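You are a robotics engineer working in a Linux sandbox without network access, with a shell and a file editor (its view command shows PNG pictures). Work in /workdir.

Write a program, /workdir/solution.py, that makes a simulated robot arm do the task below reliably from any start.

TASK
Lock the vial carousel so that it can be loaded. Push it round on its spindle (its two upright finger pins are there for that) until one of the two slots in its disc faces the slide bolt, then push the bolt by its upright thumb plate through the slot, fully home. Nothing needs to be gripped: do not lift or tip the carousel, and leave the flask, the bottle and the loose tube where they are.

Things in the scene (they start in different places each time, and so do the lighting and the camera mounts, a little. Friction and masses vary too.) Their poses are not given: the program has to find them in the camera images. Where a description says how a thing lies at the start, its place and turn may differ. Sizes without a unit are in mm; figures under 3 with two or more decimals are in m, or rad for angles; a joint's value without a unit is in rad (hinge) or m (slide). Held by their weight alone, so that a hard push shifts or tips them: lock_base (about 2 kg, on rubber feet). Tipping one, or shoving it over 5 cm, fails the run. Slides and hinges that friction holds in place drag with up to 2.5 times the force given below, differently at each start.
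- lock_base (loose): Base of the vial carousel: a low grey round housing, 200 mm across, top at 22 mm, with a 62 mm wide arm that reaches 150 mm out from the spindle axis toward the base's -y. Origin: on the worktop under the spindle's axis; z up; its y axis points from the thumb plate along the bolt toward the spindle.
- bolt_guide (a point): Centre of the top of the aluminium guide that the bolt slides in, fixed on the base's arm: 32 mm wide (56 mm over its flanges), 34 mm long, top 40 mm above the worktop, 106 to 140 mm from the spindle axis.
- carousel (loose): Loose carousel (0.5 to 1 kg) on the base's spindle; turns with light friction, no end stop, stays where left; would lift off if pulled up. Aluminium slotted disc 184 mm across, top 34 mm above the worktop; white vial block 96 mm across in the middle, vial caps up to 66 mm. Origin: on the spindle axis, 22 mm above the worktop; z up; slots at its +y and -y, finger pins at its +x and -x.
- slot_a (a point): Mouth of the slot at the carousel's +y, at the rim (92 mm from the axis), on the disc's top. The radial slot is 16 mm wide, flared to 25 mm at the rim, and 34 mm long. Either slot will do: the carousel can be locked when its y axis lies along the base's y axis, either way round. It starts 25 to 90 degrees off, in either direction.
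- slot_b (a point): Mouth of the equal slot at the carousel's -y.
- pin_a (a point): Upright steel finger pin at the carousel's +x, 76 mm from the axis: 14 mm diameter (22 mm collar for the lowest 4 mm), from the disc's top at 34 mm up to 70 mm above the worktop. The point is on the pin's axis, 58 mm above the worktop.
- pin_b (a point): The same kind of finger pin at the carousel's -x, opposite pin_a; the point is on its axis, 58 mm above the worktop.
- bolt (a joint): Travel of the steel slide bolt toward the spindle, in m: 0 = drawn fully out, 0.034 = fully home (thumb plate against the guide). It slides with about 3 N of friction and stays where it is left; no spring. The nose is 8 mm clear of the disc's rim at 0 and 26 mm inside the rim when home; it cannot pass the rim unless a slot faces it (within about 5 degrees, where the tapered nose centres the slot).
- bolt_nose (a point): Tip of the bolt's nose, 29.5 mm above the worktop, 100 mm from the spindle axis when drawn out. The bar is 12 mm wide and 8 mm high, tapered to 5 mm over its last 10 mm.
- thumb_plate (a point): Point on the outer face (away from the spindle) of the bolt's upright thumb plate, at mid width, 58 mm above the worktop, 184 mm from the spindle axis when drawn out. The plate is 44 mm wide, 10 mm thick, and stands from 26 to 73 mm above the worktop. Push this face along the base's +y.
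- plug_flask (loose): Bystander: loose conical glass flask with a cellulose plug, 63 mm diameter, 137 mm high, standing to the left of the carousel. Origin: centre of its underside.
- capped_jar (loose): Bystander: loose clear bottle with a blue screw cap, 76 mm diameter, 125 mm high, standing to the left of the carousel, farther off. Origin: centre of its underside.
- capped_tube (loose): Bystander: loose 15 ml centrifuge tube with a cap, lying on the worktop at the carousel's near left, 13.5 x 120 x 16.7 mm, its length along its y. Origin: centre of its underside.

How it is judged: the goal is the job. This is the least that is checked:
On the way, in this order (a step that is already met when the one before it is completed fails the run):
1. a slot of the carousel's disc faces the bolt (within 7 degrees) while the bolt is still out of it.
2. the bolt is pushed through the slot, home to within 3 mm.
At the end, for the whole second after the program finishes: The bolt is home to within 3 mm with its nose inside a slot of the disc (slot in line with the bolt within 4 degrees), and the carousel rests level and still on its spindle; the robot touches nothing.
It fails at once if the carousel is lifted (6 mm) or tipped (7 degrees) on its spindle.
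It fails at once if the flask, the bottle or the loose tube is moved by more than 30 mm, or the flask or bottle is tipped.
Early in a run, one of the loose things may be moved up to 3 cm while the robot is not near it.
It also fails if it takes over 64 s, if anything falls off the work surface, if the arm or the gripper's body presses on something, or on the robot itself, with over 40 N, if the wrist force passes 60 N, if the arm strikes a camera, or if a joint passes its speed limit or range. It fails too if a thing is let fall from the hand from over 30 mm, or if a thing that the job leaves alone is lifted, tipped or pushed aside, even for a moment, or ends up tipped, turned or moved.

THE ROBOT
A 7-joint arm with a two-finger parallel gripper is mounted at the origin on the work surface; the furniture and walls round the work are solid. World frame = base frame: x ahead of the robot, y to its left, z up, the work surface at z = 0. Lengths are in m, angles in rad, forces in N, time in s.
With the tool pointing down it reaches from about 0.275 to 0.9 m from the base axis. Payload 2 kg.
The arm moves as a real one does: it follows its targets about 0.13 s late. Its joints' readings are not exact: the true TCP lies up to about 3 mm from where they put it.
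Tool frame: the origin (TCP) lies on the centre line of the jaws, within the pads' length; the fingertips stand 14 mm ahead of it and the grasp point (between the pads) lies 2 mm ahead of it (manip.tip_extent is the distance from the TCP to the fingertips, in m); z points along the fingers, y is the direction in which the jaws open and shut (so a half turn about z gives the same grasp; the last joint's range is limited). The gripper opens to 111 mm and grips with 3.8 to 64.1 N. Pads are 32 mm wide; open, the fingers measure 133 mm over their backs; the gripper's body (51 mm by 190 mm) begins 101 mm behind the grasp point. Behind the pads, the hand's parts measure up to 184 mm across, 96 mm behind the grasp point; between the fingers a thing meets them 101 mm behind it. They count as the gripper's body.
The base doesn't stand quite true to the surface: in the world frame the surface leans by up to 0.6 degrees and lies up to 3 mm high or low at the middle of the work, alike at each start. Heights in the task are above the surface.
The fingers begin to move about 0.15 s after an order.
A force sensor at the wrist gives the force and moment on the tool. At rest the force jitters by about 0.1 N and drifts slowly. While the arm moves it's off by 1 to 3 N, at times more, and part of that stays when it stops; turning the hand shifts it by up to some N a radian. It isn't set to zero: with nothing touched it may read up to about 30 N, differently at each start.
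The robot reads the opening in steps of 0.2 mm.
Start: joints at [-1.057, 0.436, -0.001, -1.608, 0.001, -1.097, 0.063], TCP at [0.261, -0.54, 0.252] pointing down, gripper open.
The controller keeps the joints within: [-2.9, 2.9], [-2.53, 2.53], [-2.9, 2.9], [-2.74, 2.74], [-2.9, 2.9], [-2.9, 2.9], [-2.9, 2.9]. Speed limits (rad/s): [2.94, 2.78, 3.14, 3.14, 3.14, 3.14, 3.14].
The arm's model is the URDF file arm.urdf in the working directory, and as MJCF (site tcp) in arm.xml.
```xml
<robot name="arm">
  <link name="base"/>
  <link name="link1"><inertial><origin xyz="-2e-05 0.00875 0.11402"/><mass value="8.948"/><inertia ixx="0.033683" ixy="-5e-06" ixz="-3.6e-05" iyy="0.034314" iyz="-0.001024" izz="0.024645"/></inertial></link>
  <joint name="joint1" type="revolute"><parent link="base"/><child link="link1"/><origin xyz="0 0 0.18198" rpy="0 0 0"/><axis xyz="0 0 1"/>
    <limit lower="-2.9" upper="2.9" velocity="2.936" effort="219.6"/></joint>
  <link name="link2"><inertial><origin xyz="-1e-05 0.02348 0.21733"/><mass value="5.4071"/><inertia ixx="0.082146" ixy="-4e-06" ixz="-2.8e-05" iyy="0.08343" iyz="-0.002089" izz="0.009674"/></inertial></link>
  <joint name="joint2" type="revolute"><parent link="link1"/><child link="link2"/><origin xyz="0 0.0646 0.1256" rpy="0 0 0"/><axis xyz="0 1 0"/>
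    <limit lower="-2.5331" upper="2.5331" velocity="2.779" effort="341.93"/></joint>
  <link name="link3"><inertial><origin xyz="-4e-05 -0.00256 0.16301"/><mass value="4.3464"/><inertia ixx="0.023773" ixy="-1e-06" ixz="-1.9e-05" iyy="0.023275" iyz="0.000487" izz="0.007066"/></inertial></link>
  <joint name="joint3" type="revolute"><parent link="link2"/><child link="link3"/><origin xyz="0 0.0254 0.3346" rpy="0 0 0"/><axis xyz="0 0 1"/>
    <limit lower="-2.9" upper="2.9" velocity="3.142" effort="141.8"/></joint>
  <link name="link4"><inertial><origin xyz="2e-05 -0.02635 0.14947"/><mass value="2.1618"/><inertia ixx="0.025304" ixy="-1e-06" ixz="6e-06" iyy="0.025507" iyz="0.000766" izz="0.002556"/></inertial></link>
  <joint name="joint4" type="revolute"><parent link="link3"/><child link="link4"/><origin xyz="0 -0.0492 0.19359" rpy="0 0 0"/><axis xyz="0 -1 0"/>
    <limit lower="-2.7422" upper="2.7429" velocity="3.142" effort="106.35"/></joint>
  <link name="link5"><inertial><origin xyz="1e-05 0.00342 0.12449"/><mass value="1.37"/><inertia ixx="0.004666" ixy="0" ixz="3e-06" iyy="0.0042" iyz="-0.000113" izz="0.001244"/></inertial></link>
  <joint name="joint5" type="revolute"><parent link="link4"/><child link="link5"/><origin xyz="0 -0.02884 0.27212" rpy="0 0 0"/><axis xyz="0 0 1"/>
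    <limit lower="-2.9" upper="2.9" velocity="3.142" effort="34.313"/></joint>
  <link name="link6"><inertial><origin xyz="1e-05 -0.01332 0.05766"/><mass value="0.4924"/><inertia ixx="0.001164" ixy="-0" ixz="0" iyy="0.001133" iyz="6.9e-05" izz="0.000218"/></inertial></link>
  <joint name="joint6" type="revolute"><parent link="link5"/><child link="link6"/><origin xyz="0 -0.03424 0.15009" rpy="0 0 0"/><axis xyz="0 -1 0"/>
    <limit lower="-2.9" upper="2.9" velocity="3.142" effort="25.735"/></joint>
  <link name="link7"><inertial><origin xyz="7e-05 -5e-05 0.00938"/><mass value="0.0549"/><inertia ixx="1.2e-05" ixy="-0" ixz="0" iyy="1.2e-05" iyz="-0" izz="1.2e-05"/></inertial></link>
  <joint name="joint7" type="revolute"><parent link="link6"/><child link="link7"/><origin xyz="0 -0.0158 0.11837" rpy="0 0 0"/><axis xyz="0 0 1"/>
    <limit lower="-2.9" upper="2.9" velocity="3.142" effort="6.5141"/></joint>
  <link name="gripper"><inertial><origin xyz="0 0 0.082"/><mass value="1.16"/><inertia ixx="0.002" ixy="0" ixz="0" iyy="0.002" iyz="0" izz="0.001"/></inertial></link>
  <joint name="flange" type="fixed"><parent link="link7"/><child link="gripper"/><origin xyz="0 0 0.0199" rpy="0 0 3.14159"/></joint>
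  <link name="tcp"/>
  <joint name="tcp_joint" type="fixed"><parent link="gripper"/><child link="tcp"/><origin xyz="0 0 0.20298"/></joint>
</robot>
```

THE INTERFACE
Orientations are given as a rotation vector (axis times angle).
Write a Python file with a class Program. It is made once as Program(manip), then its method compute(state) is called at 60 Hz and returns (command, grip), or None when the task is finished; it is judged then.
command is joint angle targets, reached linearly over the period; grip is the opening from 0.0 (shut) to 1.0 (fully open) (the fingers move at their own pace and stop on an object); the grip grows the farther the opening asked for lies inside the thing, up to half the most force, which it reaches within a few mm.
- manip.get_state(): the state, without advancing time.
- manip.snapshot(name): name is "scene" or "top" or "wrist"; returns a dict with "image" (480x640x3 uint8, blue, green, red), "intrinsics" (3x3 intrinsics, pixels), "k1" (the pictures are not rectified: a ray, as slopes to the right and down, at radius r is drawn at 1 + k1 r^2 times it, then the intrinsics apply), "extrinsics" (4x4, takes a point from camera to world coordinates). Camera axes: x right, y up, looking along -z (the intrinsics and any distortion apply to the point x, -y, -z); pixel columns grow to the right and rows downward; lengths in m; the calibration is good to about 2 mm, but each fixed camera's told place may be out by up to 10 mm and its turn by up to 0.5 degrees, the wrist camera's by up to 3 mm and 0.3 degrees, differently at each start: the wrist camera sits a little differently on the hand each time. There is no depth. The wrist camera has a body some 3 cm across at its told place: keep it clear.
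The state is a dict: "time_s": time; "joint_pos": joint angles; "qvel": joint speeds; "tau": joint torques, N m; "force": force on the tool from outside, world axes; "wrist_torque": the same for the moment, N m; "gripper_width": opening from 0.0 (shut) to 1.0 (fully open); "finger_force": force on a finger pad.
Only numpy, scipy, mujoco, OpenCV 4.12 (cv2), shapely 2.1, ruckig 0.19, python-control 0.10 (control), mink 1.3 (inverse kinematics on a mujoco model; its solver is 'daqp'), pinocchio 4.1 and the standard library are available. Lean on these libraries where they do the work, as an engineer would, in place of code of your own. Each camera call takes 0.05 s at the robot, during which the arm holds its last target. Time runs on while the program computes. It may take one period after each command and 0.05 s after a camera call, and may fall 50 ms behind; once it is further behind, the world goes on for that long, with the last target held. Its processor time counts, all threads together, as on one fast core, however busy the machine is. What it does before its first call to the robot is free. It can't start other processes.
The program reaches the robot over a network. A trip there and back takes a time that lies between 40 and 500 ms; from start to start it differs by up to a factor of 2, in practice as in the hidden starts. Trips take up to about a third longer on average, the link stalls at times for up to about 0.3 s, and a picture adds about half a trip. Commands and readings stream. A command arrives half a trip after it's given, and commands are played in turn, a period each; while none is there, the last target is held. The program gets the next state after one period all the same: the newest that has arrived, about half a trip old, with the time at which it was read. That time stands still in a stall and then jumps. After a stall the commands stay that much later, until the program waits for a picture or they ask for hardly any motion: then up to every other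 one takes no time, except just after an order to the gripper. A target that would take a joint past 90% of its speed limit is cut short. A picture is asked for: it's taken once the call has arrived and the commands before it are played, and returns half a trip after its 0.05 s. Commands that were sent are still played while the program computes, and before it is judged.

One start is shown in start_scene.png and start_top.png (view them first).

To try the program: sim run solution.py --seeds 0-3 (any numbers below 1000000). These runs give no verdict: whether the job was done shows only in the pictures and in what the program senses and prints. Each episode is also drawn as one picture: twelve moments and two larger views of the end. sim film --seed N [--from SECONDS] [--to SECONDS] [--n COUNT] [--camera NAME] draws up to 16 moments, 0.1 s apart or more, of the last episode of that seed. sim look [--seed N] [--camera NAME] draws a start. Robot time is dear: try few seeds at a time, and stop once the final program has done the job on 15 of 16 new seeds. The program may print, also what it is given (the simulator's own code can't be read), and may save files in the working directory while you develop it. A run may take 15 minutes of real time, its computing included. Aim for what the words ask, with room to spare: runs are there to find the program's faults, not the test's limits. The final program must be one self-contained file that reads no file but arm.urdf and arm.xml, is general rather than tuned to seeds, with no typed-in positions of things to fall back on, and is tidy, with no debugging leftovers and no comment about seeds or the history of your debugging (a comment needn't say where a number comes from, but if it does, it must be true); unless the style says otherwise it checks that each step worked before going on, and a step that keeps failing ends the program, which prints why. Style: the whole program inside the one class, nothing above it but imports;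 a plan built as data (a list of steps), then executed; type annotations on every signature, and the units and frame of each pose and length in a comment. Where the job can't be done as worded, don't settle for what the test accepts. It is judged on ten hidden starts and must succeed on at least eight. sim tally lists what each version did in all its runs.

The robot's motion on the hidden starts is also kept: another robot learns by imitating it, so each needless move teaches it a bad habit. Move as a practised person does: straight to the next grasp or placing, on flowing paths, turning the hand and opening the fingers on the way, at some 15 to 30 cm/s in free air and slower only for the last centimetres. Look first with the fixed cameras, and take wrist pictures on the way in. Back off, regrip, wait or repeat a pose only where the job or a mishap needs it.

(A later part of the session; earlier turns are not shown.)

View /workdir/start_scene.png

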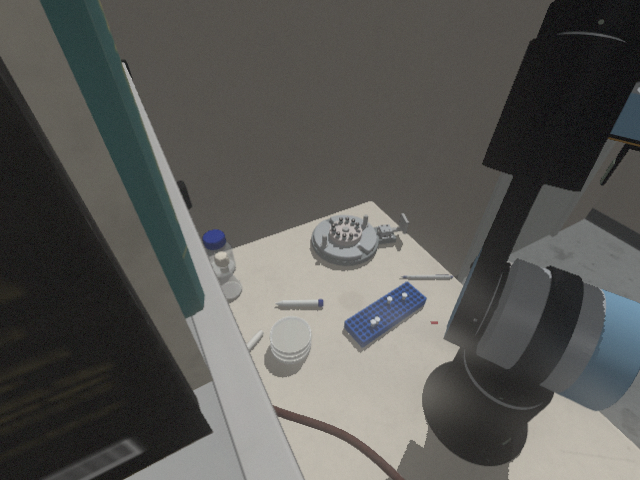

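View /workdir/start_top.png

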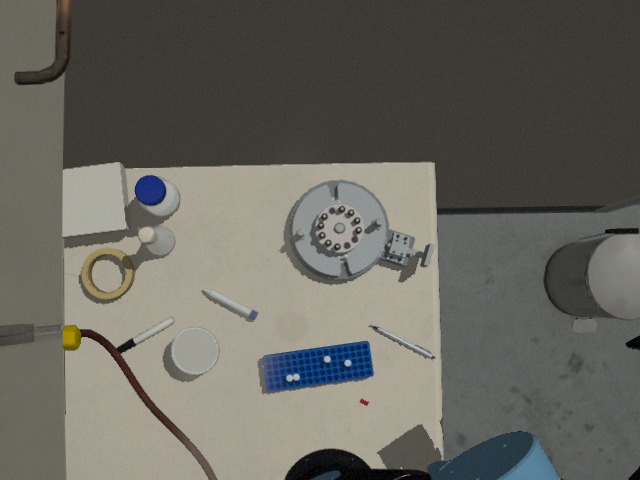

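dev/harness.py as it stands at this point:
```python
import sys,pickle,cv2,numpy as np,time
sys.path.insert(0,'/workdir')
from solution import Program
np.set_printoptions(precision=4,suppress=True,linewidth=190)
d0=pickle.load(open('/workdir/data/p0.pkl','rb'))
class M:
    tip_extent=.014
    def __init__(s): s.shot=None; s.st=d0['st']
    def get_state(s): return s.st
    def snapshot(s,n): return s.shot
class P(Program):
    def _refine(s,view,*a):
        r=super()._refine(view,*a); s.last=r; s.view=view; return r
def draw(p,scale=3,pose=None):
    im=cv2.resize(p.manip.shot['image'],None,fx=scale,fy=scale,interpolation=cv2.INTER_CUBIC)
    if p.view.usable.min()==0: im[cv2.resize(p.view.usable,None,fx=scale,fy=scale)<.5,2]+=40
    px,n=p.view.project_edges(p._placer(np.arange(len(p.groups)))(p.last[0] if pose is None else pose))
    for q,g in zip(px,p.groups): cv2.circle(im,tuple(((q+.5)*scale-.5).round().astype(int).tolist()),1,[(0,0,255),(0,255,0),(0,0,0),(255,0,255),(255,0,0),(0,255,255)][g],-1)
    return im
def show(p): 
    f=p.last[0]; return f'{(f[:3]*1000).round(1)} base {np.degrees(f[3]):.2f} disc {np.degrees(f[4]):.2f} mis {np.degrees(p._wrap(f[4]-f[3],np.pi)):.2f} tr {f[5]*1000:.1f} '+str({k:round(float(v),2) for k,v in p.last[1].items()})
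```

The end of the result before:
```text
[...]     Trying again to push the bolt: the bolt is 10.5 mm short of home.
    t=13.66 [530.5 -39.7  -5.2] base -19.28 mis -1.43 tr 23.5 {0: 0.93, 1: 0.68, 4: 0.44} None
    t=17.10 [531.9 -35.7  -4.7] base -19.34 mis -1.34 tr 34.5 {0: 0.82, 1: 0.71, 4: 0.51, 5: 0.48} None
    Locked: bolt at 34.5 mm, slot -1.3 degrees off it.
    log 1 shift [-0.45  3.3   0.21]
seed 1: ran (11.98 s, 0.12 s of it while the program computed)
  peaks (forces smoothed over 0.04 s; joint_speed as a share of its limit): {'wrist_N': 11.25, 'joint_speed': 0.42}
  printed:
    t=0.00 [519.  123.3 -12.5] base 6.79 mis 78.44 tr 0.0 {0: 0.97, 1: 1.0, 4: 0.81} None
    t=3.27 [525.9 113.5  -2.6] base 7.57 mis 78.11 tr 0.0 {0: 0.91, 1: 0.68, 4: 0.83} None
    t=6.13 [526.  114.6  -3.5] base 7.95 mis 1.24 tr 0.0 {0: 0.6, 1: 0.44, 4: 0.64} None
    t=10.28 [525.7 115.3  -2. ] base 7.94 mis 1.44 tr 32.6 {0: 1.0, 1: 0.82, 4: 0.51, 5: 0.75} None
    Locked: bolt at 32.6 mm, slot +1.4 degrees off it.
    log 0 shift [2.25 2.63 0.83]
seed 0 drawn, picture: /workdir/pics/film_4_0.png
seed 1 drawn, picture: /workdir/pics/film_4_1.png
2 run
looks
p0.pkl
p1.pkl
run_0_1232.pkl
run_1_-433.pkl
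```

```bash
cd /workdir; cat > dev/view_run.py <<'E'
from harness import *
import glob
def load(n):
    return pickle.load(open(glob.glob(f'data/run_{n}_*.pkl')[0],'rb'))
def replay(n,verbose=True):
    shots,log=load(n); m=M(); m.st=log[0][0]; p=P(m); ims=[]
    m.shot=shots[0]; p._check_overview(); m.shot=shots[1]; p.state=shots[1]['st']; p._check_fingers()
    for k,sh in enumerate(shots[2:]):
        m.shot=sh; z=sh['hand'][2]
        rad=np.linalg.norm(sh['hand'][:2]-sh['prior'][:2])
        c=p._check_close_view if k==0 else p._check_locked if rad>.13 else p._check_aligned
        p.fixture[4]=sh['prior'][4] if k==0 else p.fixture[3]
        r=c()
        if verbose: print(n,c.__name__,show(p),r)
        ims.append(draw(p,2)[:760])
    return ims
if __name__=='__main__':
    ims=sum([replay(int(n)) for n in sys.argv[1:]],[])
    while len(ims)%3: ims.append(ims[0]*0)
    cv2.imwrite('m.png',cv2.resize(np.vstack([np.hstack(ims[i:i+3]) for i in range(0,len(ims),3)]),None,fx=.65,fy=.65,interpolation=cv2.INTER_AREA))
E
cat > dev/force.py <<'E'
from view_run import *
for n in sys.argv[1:]:
    shots,log=load(int(n)); m=M(); p=P(m); f=shots[3]['fit']; a=p._unit(f[3]+np.pi/2); F0=log[shots[3]['tick']][0]['force']; print('run',n)
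    for i,(st,o,h) in enumerate(log):
        if i<shots[3]['tick'] or i%3: continue
        p.state=st; s=p._sensed_hand(); tr=lambda h:((h[:2]-f[:2])@a+.195)*1000
        if s[2]<.075 and tr(s)<60: print(i,round(st['time_s'],2),f"cmd {tr(h):.1f} act {tr(s):.1f} z {s[2]*1000:.1f} F {-(st['force']-F0)[:2]@a:.1f} Fz {(st['force']-F0)[2]:.1f} w {st['gripper_width']*111:.1f} ff {st['finger_force']:.1f}")
E
python dev/view_run.py 1 0; python dev/force.py 0 1
```

View /workdir/m.png

View /workdir/pics/film_4_1.png

```text
1 _check_close_view [531.6 -41.7  -3.5] base -19.12 disc -79.31 mis -60.20 tr 0.0 {0: 0.96, 1: 0.54, 4: 0.8} None
1 _check_aligned [531.  -42.   -3.6] base -19.12 disc -20.93 mis -1.81 tr 0.0 {0: 0.83, 1: 0.5, 4: 0.91} None
1 _check_locked [530.4 -41.4  -4.4] base -19.35 disc -20.75 mis -1.41 tr 22.8 {0: 1.02, 1: 0.64, 4: 0.44, 5: 0.37} the bolt is 11.2 mm short of home
1 _check_locked [530.2 -40.9  -5.3] base -19.29 disc -20.66 mis -1.37 tr 22.5 {0: 0.95, 1: 0.82, 4: 0.44, 5: 0.35} cannot make out the bolt
1 _check_locked [530.8 -40.5  -3.7] base -19.41 disc -20.86 mis -1.45 tr 23.5 {0: 1.0, 1: 0.64, 4: 0.43, 5: 0.4} the bolt is 10.5 mm short of home
1 _check_locked [530.6 -39.8  -4.8] base -19.33 disc -20.73 mis -1.40 tr 23.1 {0: 0.95, 1: 0.64, 4: 0.46, 5: 0.44} the bolt is 10.9 mm short of home
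1 _check_locked [531.9 -35.8  -4.6] base -19.35 disc -20.67 mis -1.33 tr 34.5 {0: 0.8, 1: 0.71, 4: 0.51, 5: 0.48} None
0 _check_close_view [525.9 113.5  -2.6] base 7.57 disc 85.68 mis 78.11 tr 0.0 {0: 0.91, 1: 0.68, 4: 0.83} None
0 _check_aligned [526.  114.6  -3.5] base 7.95 disc 9.19 mis 1.24 tr 0.0 {0: 0.6, 1: 0.44, 4: 0.64} None
0 _check_locked [525.7 115.3  -2.1] base 7.95 disc 9.38 mis 1.44 tr 32.6 {0: 1.0, 1: 0.82, 4: 0.51, 5: 0.73} None
run 0
426 8.18 cmd -0.4 act -11.4 z 74.4 F -1.4 Fz 0.3 w 0.4 ff 0.0
429 8.23 cmd 2.1 act -10.1 z 67.6 F -2.1 Fz -0.2 w 0.4 ff 0.0
432 8.27 cmd 4.6 act -9.0 z 64.1 F -1.7 Fz 0.1 w 0.4 ff 0.0
435 8.33 cmd 7.1 act -6.3 z 59.9 F -1.6 Fz 0.3 w 0.4 ff 0.0
438 8.38 cmd 9.6 act -4.1 z 58.9 F -1.8 Fz 1.2 w 0.4 ff 0.0
441 8.42 cmd 12.1 act -2.5 z 58.7 F -1.9 Fz 1.3 w 0.4 ff 0.0
444 8.48 cmd 14.6 act 0.4 z 59.0 F 2.6 Fz -2.5 w 0.4 ff 2.1
447 8.53 cmd 17.1 act 2.5 z 59.3 F 2.8 Fz -2.7 w 0.4 ff 2.2
450 8.57 cmd 19.6 act 4.4 z 59.5 F 2.5 Fz -3.0 w 0.4 ff 2.2
453 8.63 cmd 22.1 act 7.1 z 59.7 F 2.3 Fz -2.6 w 0.4 ff 2.2
456 8.68 cmd 24.5 act 9.5 z 59.8 F 2.7 Fz -3.1 w 0.4 ff 2.2
459 8.72 cmd 26.8 act 11.5 z 59.8 F 2.6 Fz -3.0 w 0.4 ff 2.2
462 8.78 cmd 28.8 act 13.9 z 59.7 F 2.6 Fz -2.0 w 0.4 ff 2.2
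465 8.83 cmd 30.6 act 16.8 z 59.7 F 2.9 Fz -1.0 w 0.4 ff 2.2
468 8.88 cmd 32.0 act 19.3 z 59.7 F 2.9 Fz -0.9 w 0.4 ff 2.2
471 8.93 cmd 33.2 act 21.7 z 59.7 F 2.4 Fz -1.2 w 0.4 ff 2.2
474 8.98 cmd 34.0 act 24.1 z 59.7 F 2.6 Fz -0.7 w 0.4 ff 2.2
477 9.03 cmd 34.5 act 26.1 z 59.7 F 2.9 Fz -0.7 w 0.4 ff 2.2
480 9.08 cmd 34.8 act 28.6 z 59.7 F 2.8 Fz -0.3 w 0.4 ff 2.2
483 9.13 cmd 35.0 act 30.4 z 59.6 F 2.4 Fz 0.1 w 0.4 ff 2.1
486 9.18 cmd 35.0 act 31.7 z 59.6 F 2.4 Fz 0.1 w 0.4 ff 2.1
489 9.21 cmd 35.0 act 32.4 z 59.6 F 8.9 Fz 0.7 w 0.4 ff 5.7
492 9.28 cmd 35.0 act 33.0 z 59.7 F 9.5 Fz -1.2 w 0.4 ff 5.7
495 9.32 cmd 34.9 act 33.3 z 59.7 F 8.0 Fz -1.2 w 0.4 ff 5.1
498 9.38 cmd 34.7 act 33.6 z 59.7 F 8.7 Fz -1.2 w 0.4 ff 5.3
501 9.43 cmd 34.1 act 33.6 z 59.7 F 9.2 Fz -1.2 w 0.4 ff 5.6
504 9.48 cmd 33.2 act 33.6 z 59.7 F 8.8 Fz -1.1 w 0.4 ff 5.4
507 9.53 cmd 32.0 act 33.6 z 59.7 F 8.9 Fz -1.1 w 0.4 ff 5.4
510 9.57 cmd 30.5 act 33.6 z 59.7 F 8.9 Fz -1.0 w 0.4 ff 5.4
513 9.63 cmd 28.9 act 33.6 z 59.7 F 8.8 Fz -1.4 w 0.4 ff 5.3
516 9.68 cmd 27.3 act 33.6 z 59.8 F 7.3 Fz -3.7 w 0.4 ff 4.6
519 9.72 cmd 25.6 act 33.5 z 60.2 F 2.8 Fz -2.9 w 0.4 ff 2.1
522 9.78 cmd 23.8 act 33.5 z 62.0 F -1.1 Fz 0.3 w 0.4 ff 0.3
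525 9.83 cmd 21.6 act 33.1 z 65.3 F -2.0 Fz 0.4 w 0.4 ff 0.0
528 9.88 cmd 19.1 act 31.9 z 70.6 F -2.0 Fz 0.3 w 0.4 ff 0.0
run 1
420 8.31 cmd 2.5 act -11.5 z 74.5 F 2.7 Fz 1.2 w 0.4 ff 0.0
423 8.35 cmd 5.0 act -10.4 z 68.6 F 3.3 Fz 1.3 w 0.4 ff 0.0
426 8.43 cmd 7.5 act -7.7 z 61.2 F 2.3 Fz 1.1 w 0.4 ff 0.0
429 8.47 cmd 10.0 act -5.9 z 59.2 F 2.2 Fz 0.8 w 0.4 ff 0.0
432 8.51 cmd 12.5 act -4.1 z 58.5 F 1.3 Fz 1.1 w 0.4 ff 0.0
435 8.57 cmd 15.0 act -1.0 z 58.6 F 2.2 Fz 1.2 w 0.4 ff 0.0
438 8.63 cmd 17.5 act 1.7 z 59.1 F 3.8 Fz 0.2 w 0.4 ff 2.4
441 8.68 cmd 20.0 act 3.5 z 59.4 F 8.1 Fz -4.7 w 0.4 ff 3.0
444 8.72 cmd 22.5 act 4.7 z 59.5 F 8.3 Fz -3.8 w 0.4 ff 3.0
447 8.75 cmd 24.9 act 6.0 z 59.6 F 8.1 Fz -4.4 w 0.4 ff 3.0
450 8.83 cmd 27.1 act 9.9 z 59.6 F 8.2 Fz -5.0 w 0.4 ff 3.1
453 8.87 cmd 29.1 act 11.5 z 59.6 F 8.3 Fz -5.0 w 0.4 ff 3.1
456 8.92 cmd 30.9 act 14.0 z 59.6 F 8.4 Fz -4.2 w 0.4 ff 3.1
459 8.97 cmd 32.3 act 16.9 z 59.6 F 8.9 Fz -4.1 w 0.4 ff 3.1
462 9.03 cmd 33.3 act 19.8 z 59.6 F 8.8 Fz -3.8 w 0.4 ff 3.1
465 9.07 cmd 34.1 act 21.9 z 59.6 F 8.7 Fz -4.5 w 0.4 ff 3.1
468 9.12 cmd 34.6 act 23.9 z 59.6 F 8.6 Fz -4.6 w 0.4 ff 3.0
471 9.18 cmd 34.9 act 26.5 z 59.6 F 8.1 Fz -4.8 w 0.4 ff 3.0
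474 9.22 cmd 35.0 act 28.2 z 59.6 F 8.6 Fz -5.1 w 0.4 ff 3.0
477 9.28 cmd 35.0 act 30.6 z 59.6 F 8.1 Fz -3.8 w 0.4 ff 3.0
480 9.32 cmd 35.0 act 31.8 z 59.6 F 7.8 Fz -4.3 w 0.4 ff 3.0
483 9.38 cmd 35.0 act 32.9 z 59.6 F 7.8 Fz -4.6 w 0.4 ff 3.0
486 9.41 cmd 34.9 act 33.5 z 59.6 F 7.9 Fz -4.4 w 0.4 ff 2.9
489 9.45 cmd 34.7 act 34.0 z 59.6 F 7.9 Fz -4.6 w 0.4 ff 2.9
492 9.53 cmd 34.1 act 34.3 z 59.6 F 9.7 Fz -4.8 w 0.4 ff 3.7
495 9.58 cmd 33.2 act 34.3 z 59.6 F 9.5 Fz -4.8 w 0.4 ff 3.6
498 9.62 cmd 32.0 act 34.3 z 59.6 F 9.3 Fz -4.7 w 0.4 ff 3.6
501 9.68 cmd 30.5 act 34.3 z 59.6 F 9.6 Fz -4.8 w 0.4 ff 3.6
504 9.71 cmd 28.9 act 34.3 z 59.6 F 9.4 Fz -4.8 w 0.4 ff 3.6
507 9.78 cmd 27.3 act 34.3 z 59.6 F 9.5 Fz -4.8 w 0.4 ff 3.6
510 9.82 cmd 25.6 act 34.3 z 59.7 F 8.6 Fz -5.1 w 0.4 ff 3.3
513 9.88 cmd 23.8 act 34.1 z 60.2 F 2.6 Fz 0.8 w 0.4 ff 0.3
516 9.93 cmd 21.6 act 33.7 z 61.7 F 1.6 Fz 0.9 w 0.4 ff 0.0
519 9.97 cmd 19.1 act 32.7 z 64.5 F 1.8 Fz 0.6 w 0.4 ff 0.0
522 10.03 cmd 16.5 act 30.9 z 70.2 F 0.6 Fz 0.0 w 0.4 ff 0.0
597 11.92 cmd 24.6 act 12.0 z 73.4 F 1.9 Fz 1.6 w 0.4 ff 0.0
600 11.97 cmd 26.9 act 12.7 z 66.4 F 2.3 Fz 0.4 w 0.4 ff 0.0
603 12.02 cmd 29.0 act 13.7 z 61.4 F 2.8 Fz 0.2 w 0.4 ff 0.0
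606 12.07 cmd 30.8 act 15.6 z 58.1 F 1.9 Fz 0.8 w 0.4 ff 0.0
609 12.12 cmd 32.4 act 17.7 z 57.3 F 2.2 Fz 1.1 w 0.4 ff 0.0
612 12.18 cmd 33.8 act 20.1 z 57.3 F 2.1 Fz 1.0 w 0.4 ff 0.0
615 12.21 cmd 35.1 act 21.9 z 57.4 F 2.3 Fz 1.9 w 0.4 ff 0.0
618 12.28 cmd 36.2 act 25.3 z 57.9 F 1.5 Fz 1.6 w 0.4 ff 0.0
621 12.32 cmd 37.1 act 27.7 z 58.2 F 1.5 Fz 1.9 w 0.4 ff 0.0
624 12.38 cmd 37.8 act 29.9 z 58.4 F 1.8 Fz 1.7 w 0.4 ff 0.0
627 12.4 cmd 38.3 act 30.8 z 58.4 F 1.9 Fz 1.5 w 0.4 ff 0.0
630 12.44 cmd 38.5 act 32.2 z 58.4 F 1.6 Fz 1.8 w 0.4 ff 0.0
633 12.51 cmd 38.6 act 34.1 z 58.3 F 1.3 Fz 1.5 w 0.4 ff 0.3
636 12.57 cmd 38.6 act 34.3 z 58.4 F 10.8 Fz 0.7 w 0.4 ff 4.5
639 12.62 cmd 38.6 act 34.3 z 58.4 F 14.1 Fz 0.1 w 0.4 ff 6.1
642 12.67 cmd 38.6 act 34.4 z 58.4 F 14.5 Fz -0.6 w 0.4 ff 6.1
645 12.71 cmd 38.5 act 34.7 z 58.4 F 14.3 Fz 0.0 w 0.4 ff 6.1
648 12.77 cmd 38.2 act 35.2 z 58.4 F 14.3 Fz 1.0 w 0.4 ff 6.2
651 12.81 cmd 37.5 act 35.4 z 58.4 F 13.9 Fz 1.2 w 0.4 ff 6.2
654 12.88 cmd 36.4 act 35.5 z 58.4 F 14.4 Fz 1.4 w 0.4 ff 6.4
657 12.91 cmd 35.1 act 35.5 z 58.4 F 14.5 Fz 1.4 w 0.4 ff 6.3
660 12.96 cmd 33.6 act 35.5 z 58.4 F 14.4 Fz 1.5 w 0.4 ff 6.3
663 13.0 cmd 32.0 act 35.5 z 58.4 F 14.5 Fz 1.4 w 0.4 ff 6.3
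666 13.05 cmd 30.3 act 35.5 z 58.4 F 14.5 Fz 1.4 w 0.4 ff 6.3
669 13.12 cmd 28.6 act 35.5 z 58.6 F 7.5 Fz -4.1 w 0.4 ff 2.9
672 13.18 cmd 26.4 act 35.4 z 59.5 F 3.5 Fz -0.2 w 0.4 ff 0.8
675 13.22 cmd 23.8 act 35.4 z 61.3 F 1.9 Fz 1.0 w 0.4 ff 0.0
678 13.26 cmd 20.9 act 34.9 z 64.4 F 1.5 Fz 0.6 w 0.4 ff 0.0
681 13.31 cmd 17.8 act 33.9 z 69.6 F 1.8 Fz 0.8 w 0.4 ff 0.0
684 13.33 cmd 15.1 act 33.2 z 72.7 F 1.8 Fz 1.1 w 0.4 ff 0.0
753 15.18 cmd 25.0 act 14.1 z 73.1 F 1.4 Fz 1.1 w 0.4 ff 0.0
756 15.22 cmd 27.4 act 14.6 z 67.3 F 1.7 Fz 0.7 w 0.4 ff 0.0
759 15.28 cmd 29.5 act 15.4 z 62.2 F 2.1 Fz 0.5 w 0.4 ff 0.0
762 15.32 cmd 31.5 act 16.7 z 59.2 F 2.2 Fz 0.6 w 0.4 ff 0.0
765 15.37 cmd 33.2 act 18.1 z 58.0 F 2.4 Fz 0.9 w 0.4 ff 0.0
768 15.41 cmd 34.6 act 19.8 z 57.7 F 2.5 Fz 2.0 w 0.4 ff 0.0
771 15.47 cmd 36.0 act 23.0 z 57.8 F 2.2 Fz 1.7 w 0.4 ff 0.0
774 15.53 cmd 37.2 act 25.6 z 58.0 F 2.2 Fz 1.5 w 0.4 ff 0.0
777 15.57 cmd 38.5 act 28.1 z 58.2 F 2.4 Fz 1.9 w 0.4 ff 0.0
780 15.63 cmd 39.7 act 30.7 z 58.4 F 1.8 Fz 1.8 w 0.4 ff 0.0
783 15.68 cmd 40.8 act 32.4 z 58.4 F 1.6 Fz 1.6 w 0.4 ff 0.0
786 15.71 cmd 41.6 act 33.5 z 58.4 F 1.5 Fz 2.2 w 0.4 ff 0.0
789 15.78 cmd 42.3 act 35.4 z 58.3 F 1.6 Fz 1.5 w 0.4 ff 0.5
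792 15.8 cmd 42.7 act 35.5 z 58.4 F 11.8 Fz 2.1 w 0.4 ff 4.9
795 15.88 cmd 42.9 act 35.6 z 58.4 F 15.6 Fz 0.3 w 0.4 ff 6.8
798 15.93 cmd 42.9 act 36.0 z 58.4 F 14.4 Fz -0.4 w 0.4 ff 6.2
801 15.97 cmd 42.9 act 36.6 z 58.4 F 14.4 Fz 0.5 w 0.4 ff 6.3
804 16.02 cmd 42.9 act 37.7 z 58.4 F 15.0 Fz 1.8 w 0.4 ff 6.5
807 16.07 cmd 42.9 act 38.5 z 58.4 F 14.9 Fz 2.3 w 0.4 ff 6.6
810 16.09 cmd 42.8 act 38.7 z 58.4 F 14.7 Fz 2.4 w 0.4 ff 6.6
813 16.18 cmd 42.5 act 39.6 z 58.4 F 15.1 Fz 2.6 w 0.4 ff 6.6
816 16.23 cmd 41.8 act 39.8 z 58.4 F 15.2 Fz 2.6 w 0.4 ff 6.7
819 16.27 cmd 40.7 act 39.8 z 58.4 F 15.4 Fz 2.7 w 0.4 ff 6.7
822 16.32 cmd 39.4 act 39.8 z 58.4 F 15.3 Fz 2.7 w 0.4 ff 6.7
825 16.36 cmd 37.9 act 39.8 z 58.4 F 15.3 Fz 2.7 w 0.4 ff 6.7
828 16.4 cmd 36.3 act 39.8 z 58.4 F 15.4 Fz 2.7 w 0.4 ff 6.7
831 16.4 cmd 34.6 act 39.8 z 58.4 F 15.4 Fz 2.7 w 0.4 ff 6.7
834 16.53 cmd 32.8 act 39.8 z 58.7 F 7.9 Fz -4.6 w 0.4 ff 3.1
837 16.58 cmd 30.5 act 39.7 z 59.5 F 5.0 Fz -1.4 w 0.4 ff 1.5
840 16.62 cmd 27.6 act 39.7 z 60.5 F 3.9 Fz -0.7 w 0.4 ff 1.0
843 16.68 cmd 24.3 act 39.7 z 62.6 F 1.8 Fz 1.0 w 0.4 ff 0.0
846 16.73 cmd 20.7 act 39.2 z 66.0 F 1.0 Fz 0.9 w 0.4 ff 0.0
849 16.78 cmd 17.5 act 38.1 z 71.5 F 1.6 Fz 0.7 w 0.4 ff 0.0
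```

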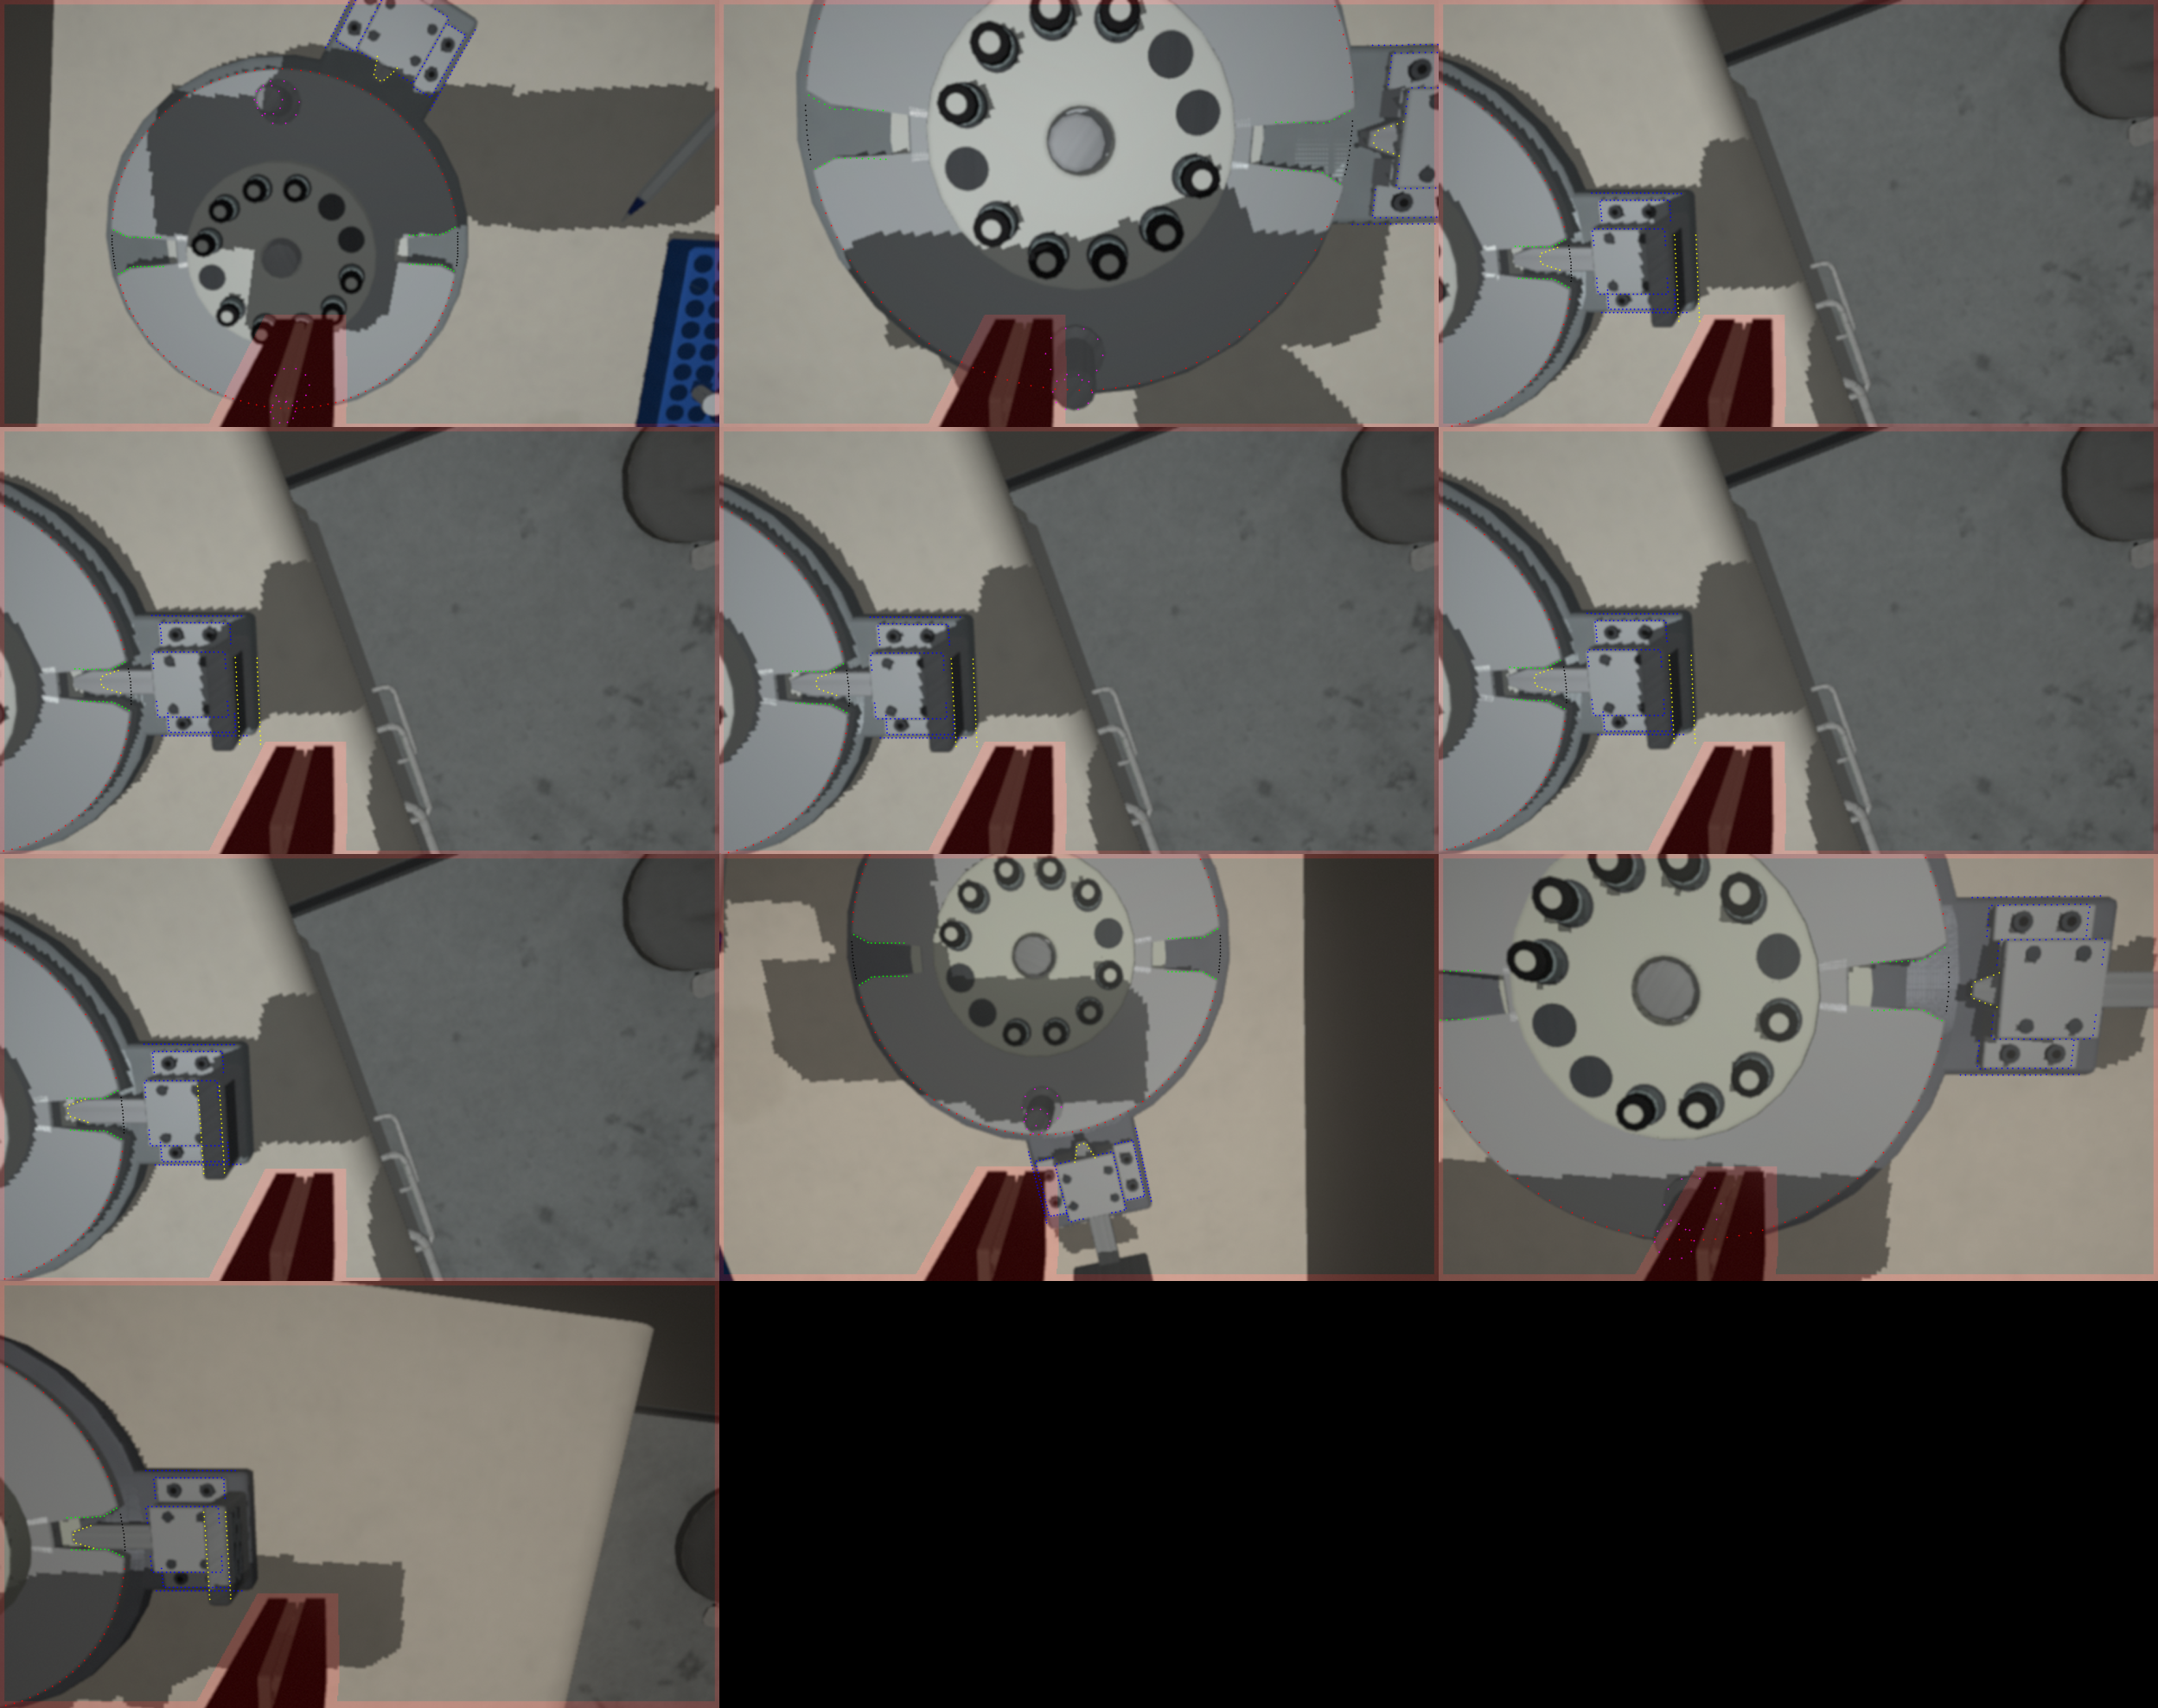

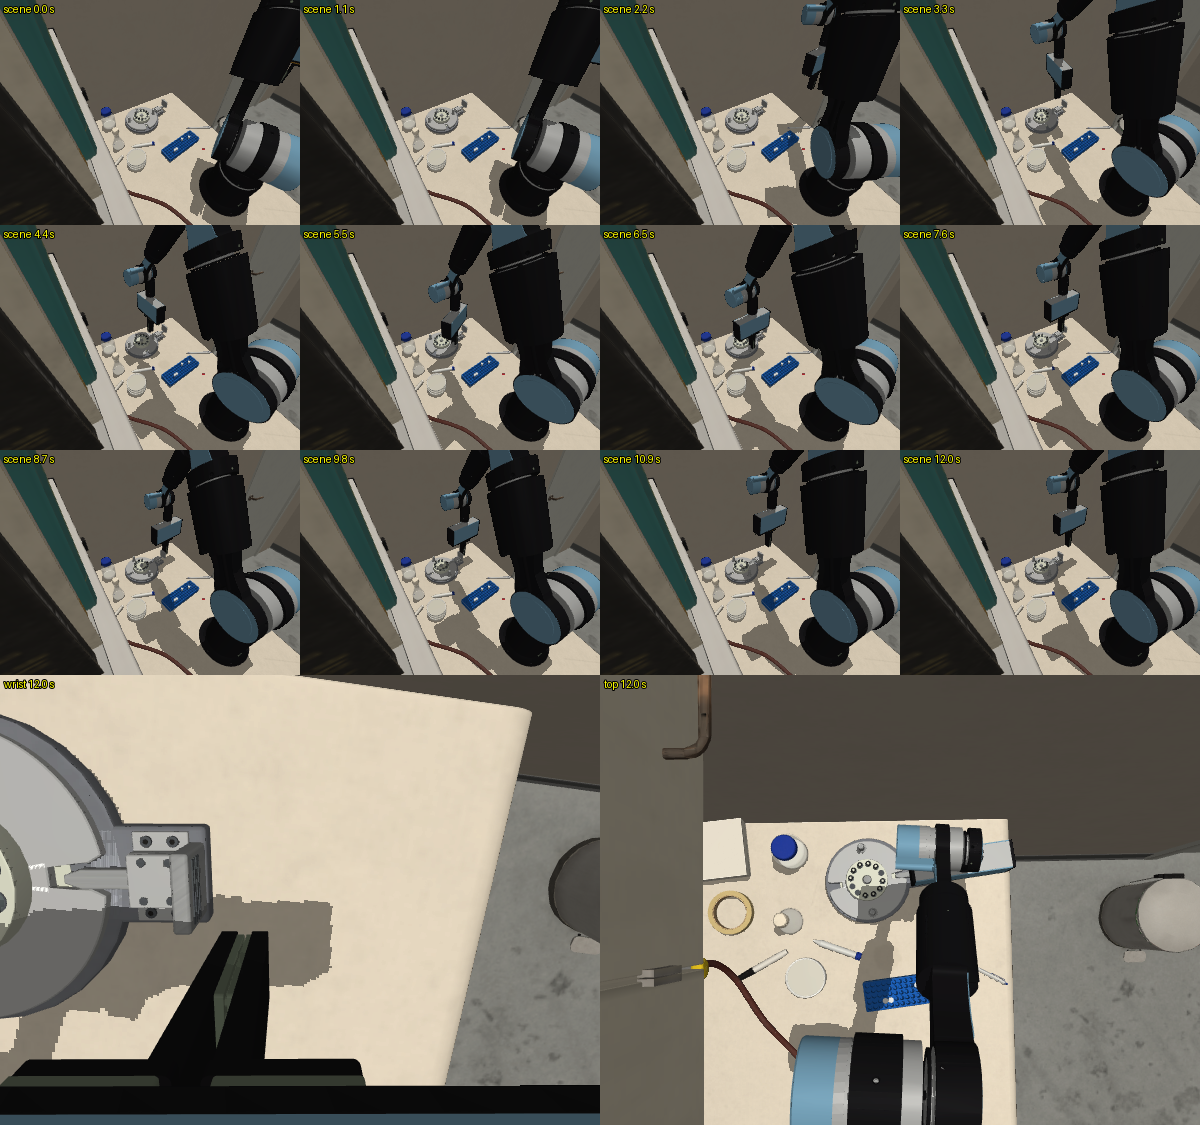

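```bash
cd /workdir; cat > dev/zoom.py <<'E'
from view_run import *
out=[]
for n,k,box in [(1,4,(20,160,260,310)),(0,4,(20,160,260,310)),(1,3,(430,40,640,200)),(0,3,(340,40,580,190))]:
    shots,log=load(n); m=M(); m.st=log[0][0]; p=P(m); m.shot=shots[1]; p.state=shots[1]['st']; p._check_fingers()
    m.shot=shots[k]; p.view=p._wrist_view(); f=shots[k]['fit'].copy()
    if k==4: f[5]=.034
    m.shot=dict(shots[k],image=np.clip((shots[k]['image']-30.)*2,0,255).astype('u1'))
    im=draw(p,5,f)[box[1]*5:box[3]*5,box[0]*5:box[2]*5]; out.append(cv2.resize(im,(1200,750)))
    if k==3:
        pin=f[:2]-.076*p._unit(f[4]); t=p._unit(f[4]+np.pi/2)
        X=np.linalg.inv(p._sensed_tcp())@shots[1]['extrinsics']; T=shots[k]['extrinsics']@np.linalg.inv(X)
        print(n,'mount',X[:3,3],'cmd gap',(shots[k]['hand'][:2]-pin)@t,'true gap',(T[:2,3]-pin)@t, 'tilt',T[:3,2])
cv2.imwrite('m.png',np.vstack([np.hstack(out[:2]),np.hstack(out[2:])]))
for n in (0,1):
    shots,log=load(n); print([ (round(l[0]['finger_force'],2)) for l in log[shots[2]['tick']:shots[3]['tick']+10:4]])
E
python dev/zoom.py
```

View /workdir/m.png

```text
1 mount [ 0.0775  0.021  -0.1826] cmd gap 0.016070422084827663 true gap 0.01676685313825393 tilt [ 0.     -0.0002 -1.    ]
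0 mount [ 0.0775  0.021  -0.1826] cmd gap -0.016923858807113435 true gap -0.017530988658217967 tilt [-0.0006 -0.0009 -1.    ]
[0.0, 0.0, 0.0, 0.0, 0.0, 0.0, 0.0, 0.0, 0.0, 0.0, 0.0, 0.0, 0.0, 0.0, 0.0, 0.0, 0.0, 0.0, 2.37, 1.73, 1.18, 1.17, 1.14, 1.16, 1.2, 1.2, 1.2, 1.18, 1.17, 1.16, 1.14, 1.1, 1.12, 1.1, 1.05, 1.04, 1.05, 1.07, 1.09, 1.09, 1.03, 1.05]
[0.0, 0.0, 0.0, 0.0, 0.0, 0.0, 0.0, 0.0, 0.0, 0.0, 0.0, 0.0, 0.0, 0.0, 0.0, 0.0, 0.0, 0.0, 0.0, 0.0, 2.57, 1.61, 1.31, 1.01, 1.01, 1.04, 1.06, 1.06, 1.07, 1.07, 1.06, 1.0, 0.96, 0.93, 0.92, 0.91, 0.91, 0.96, 0.96]
```

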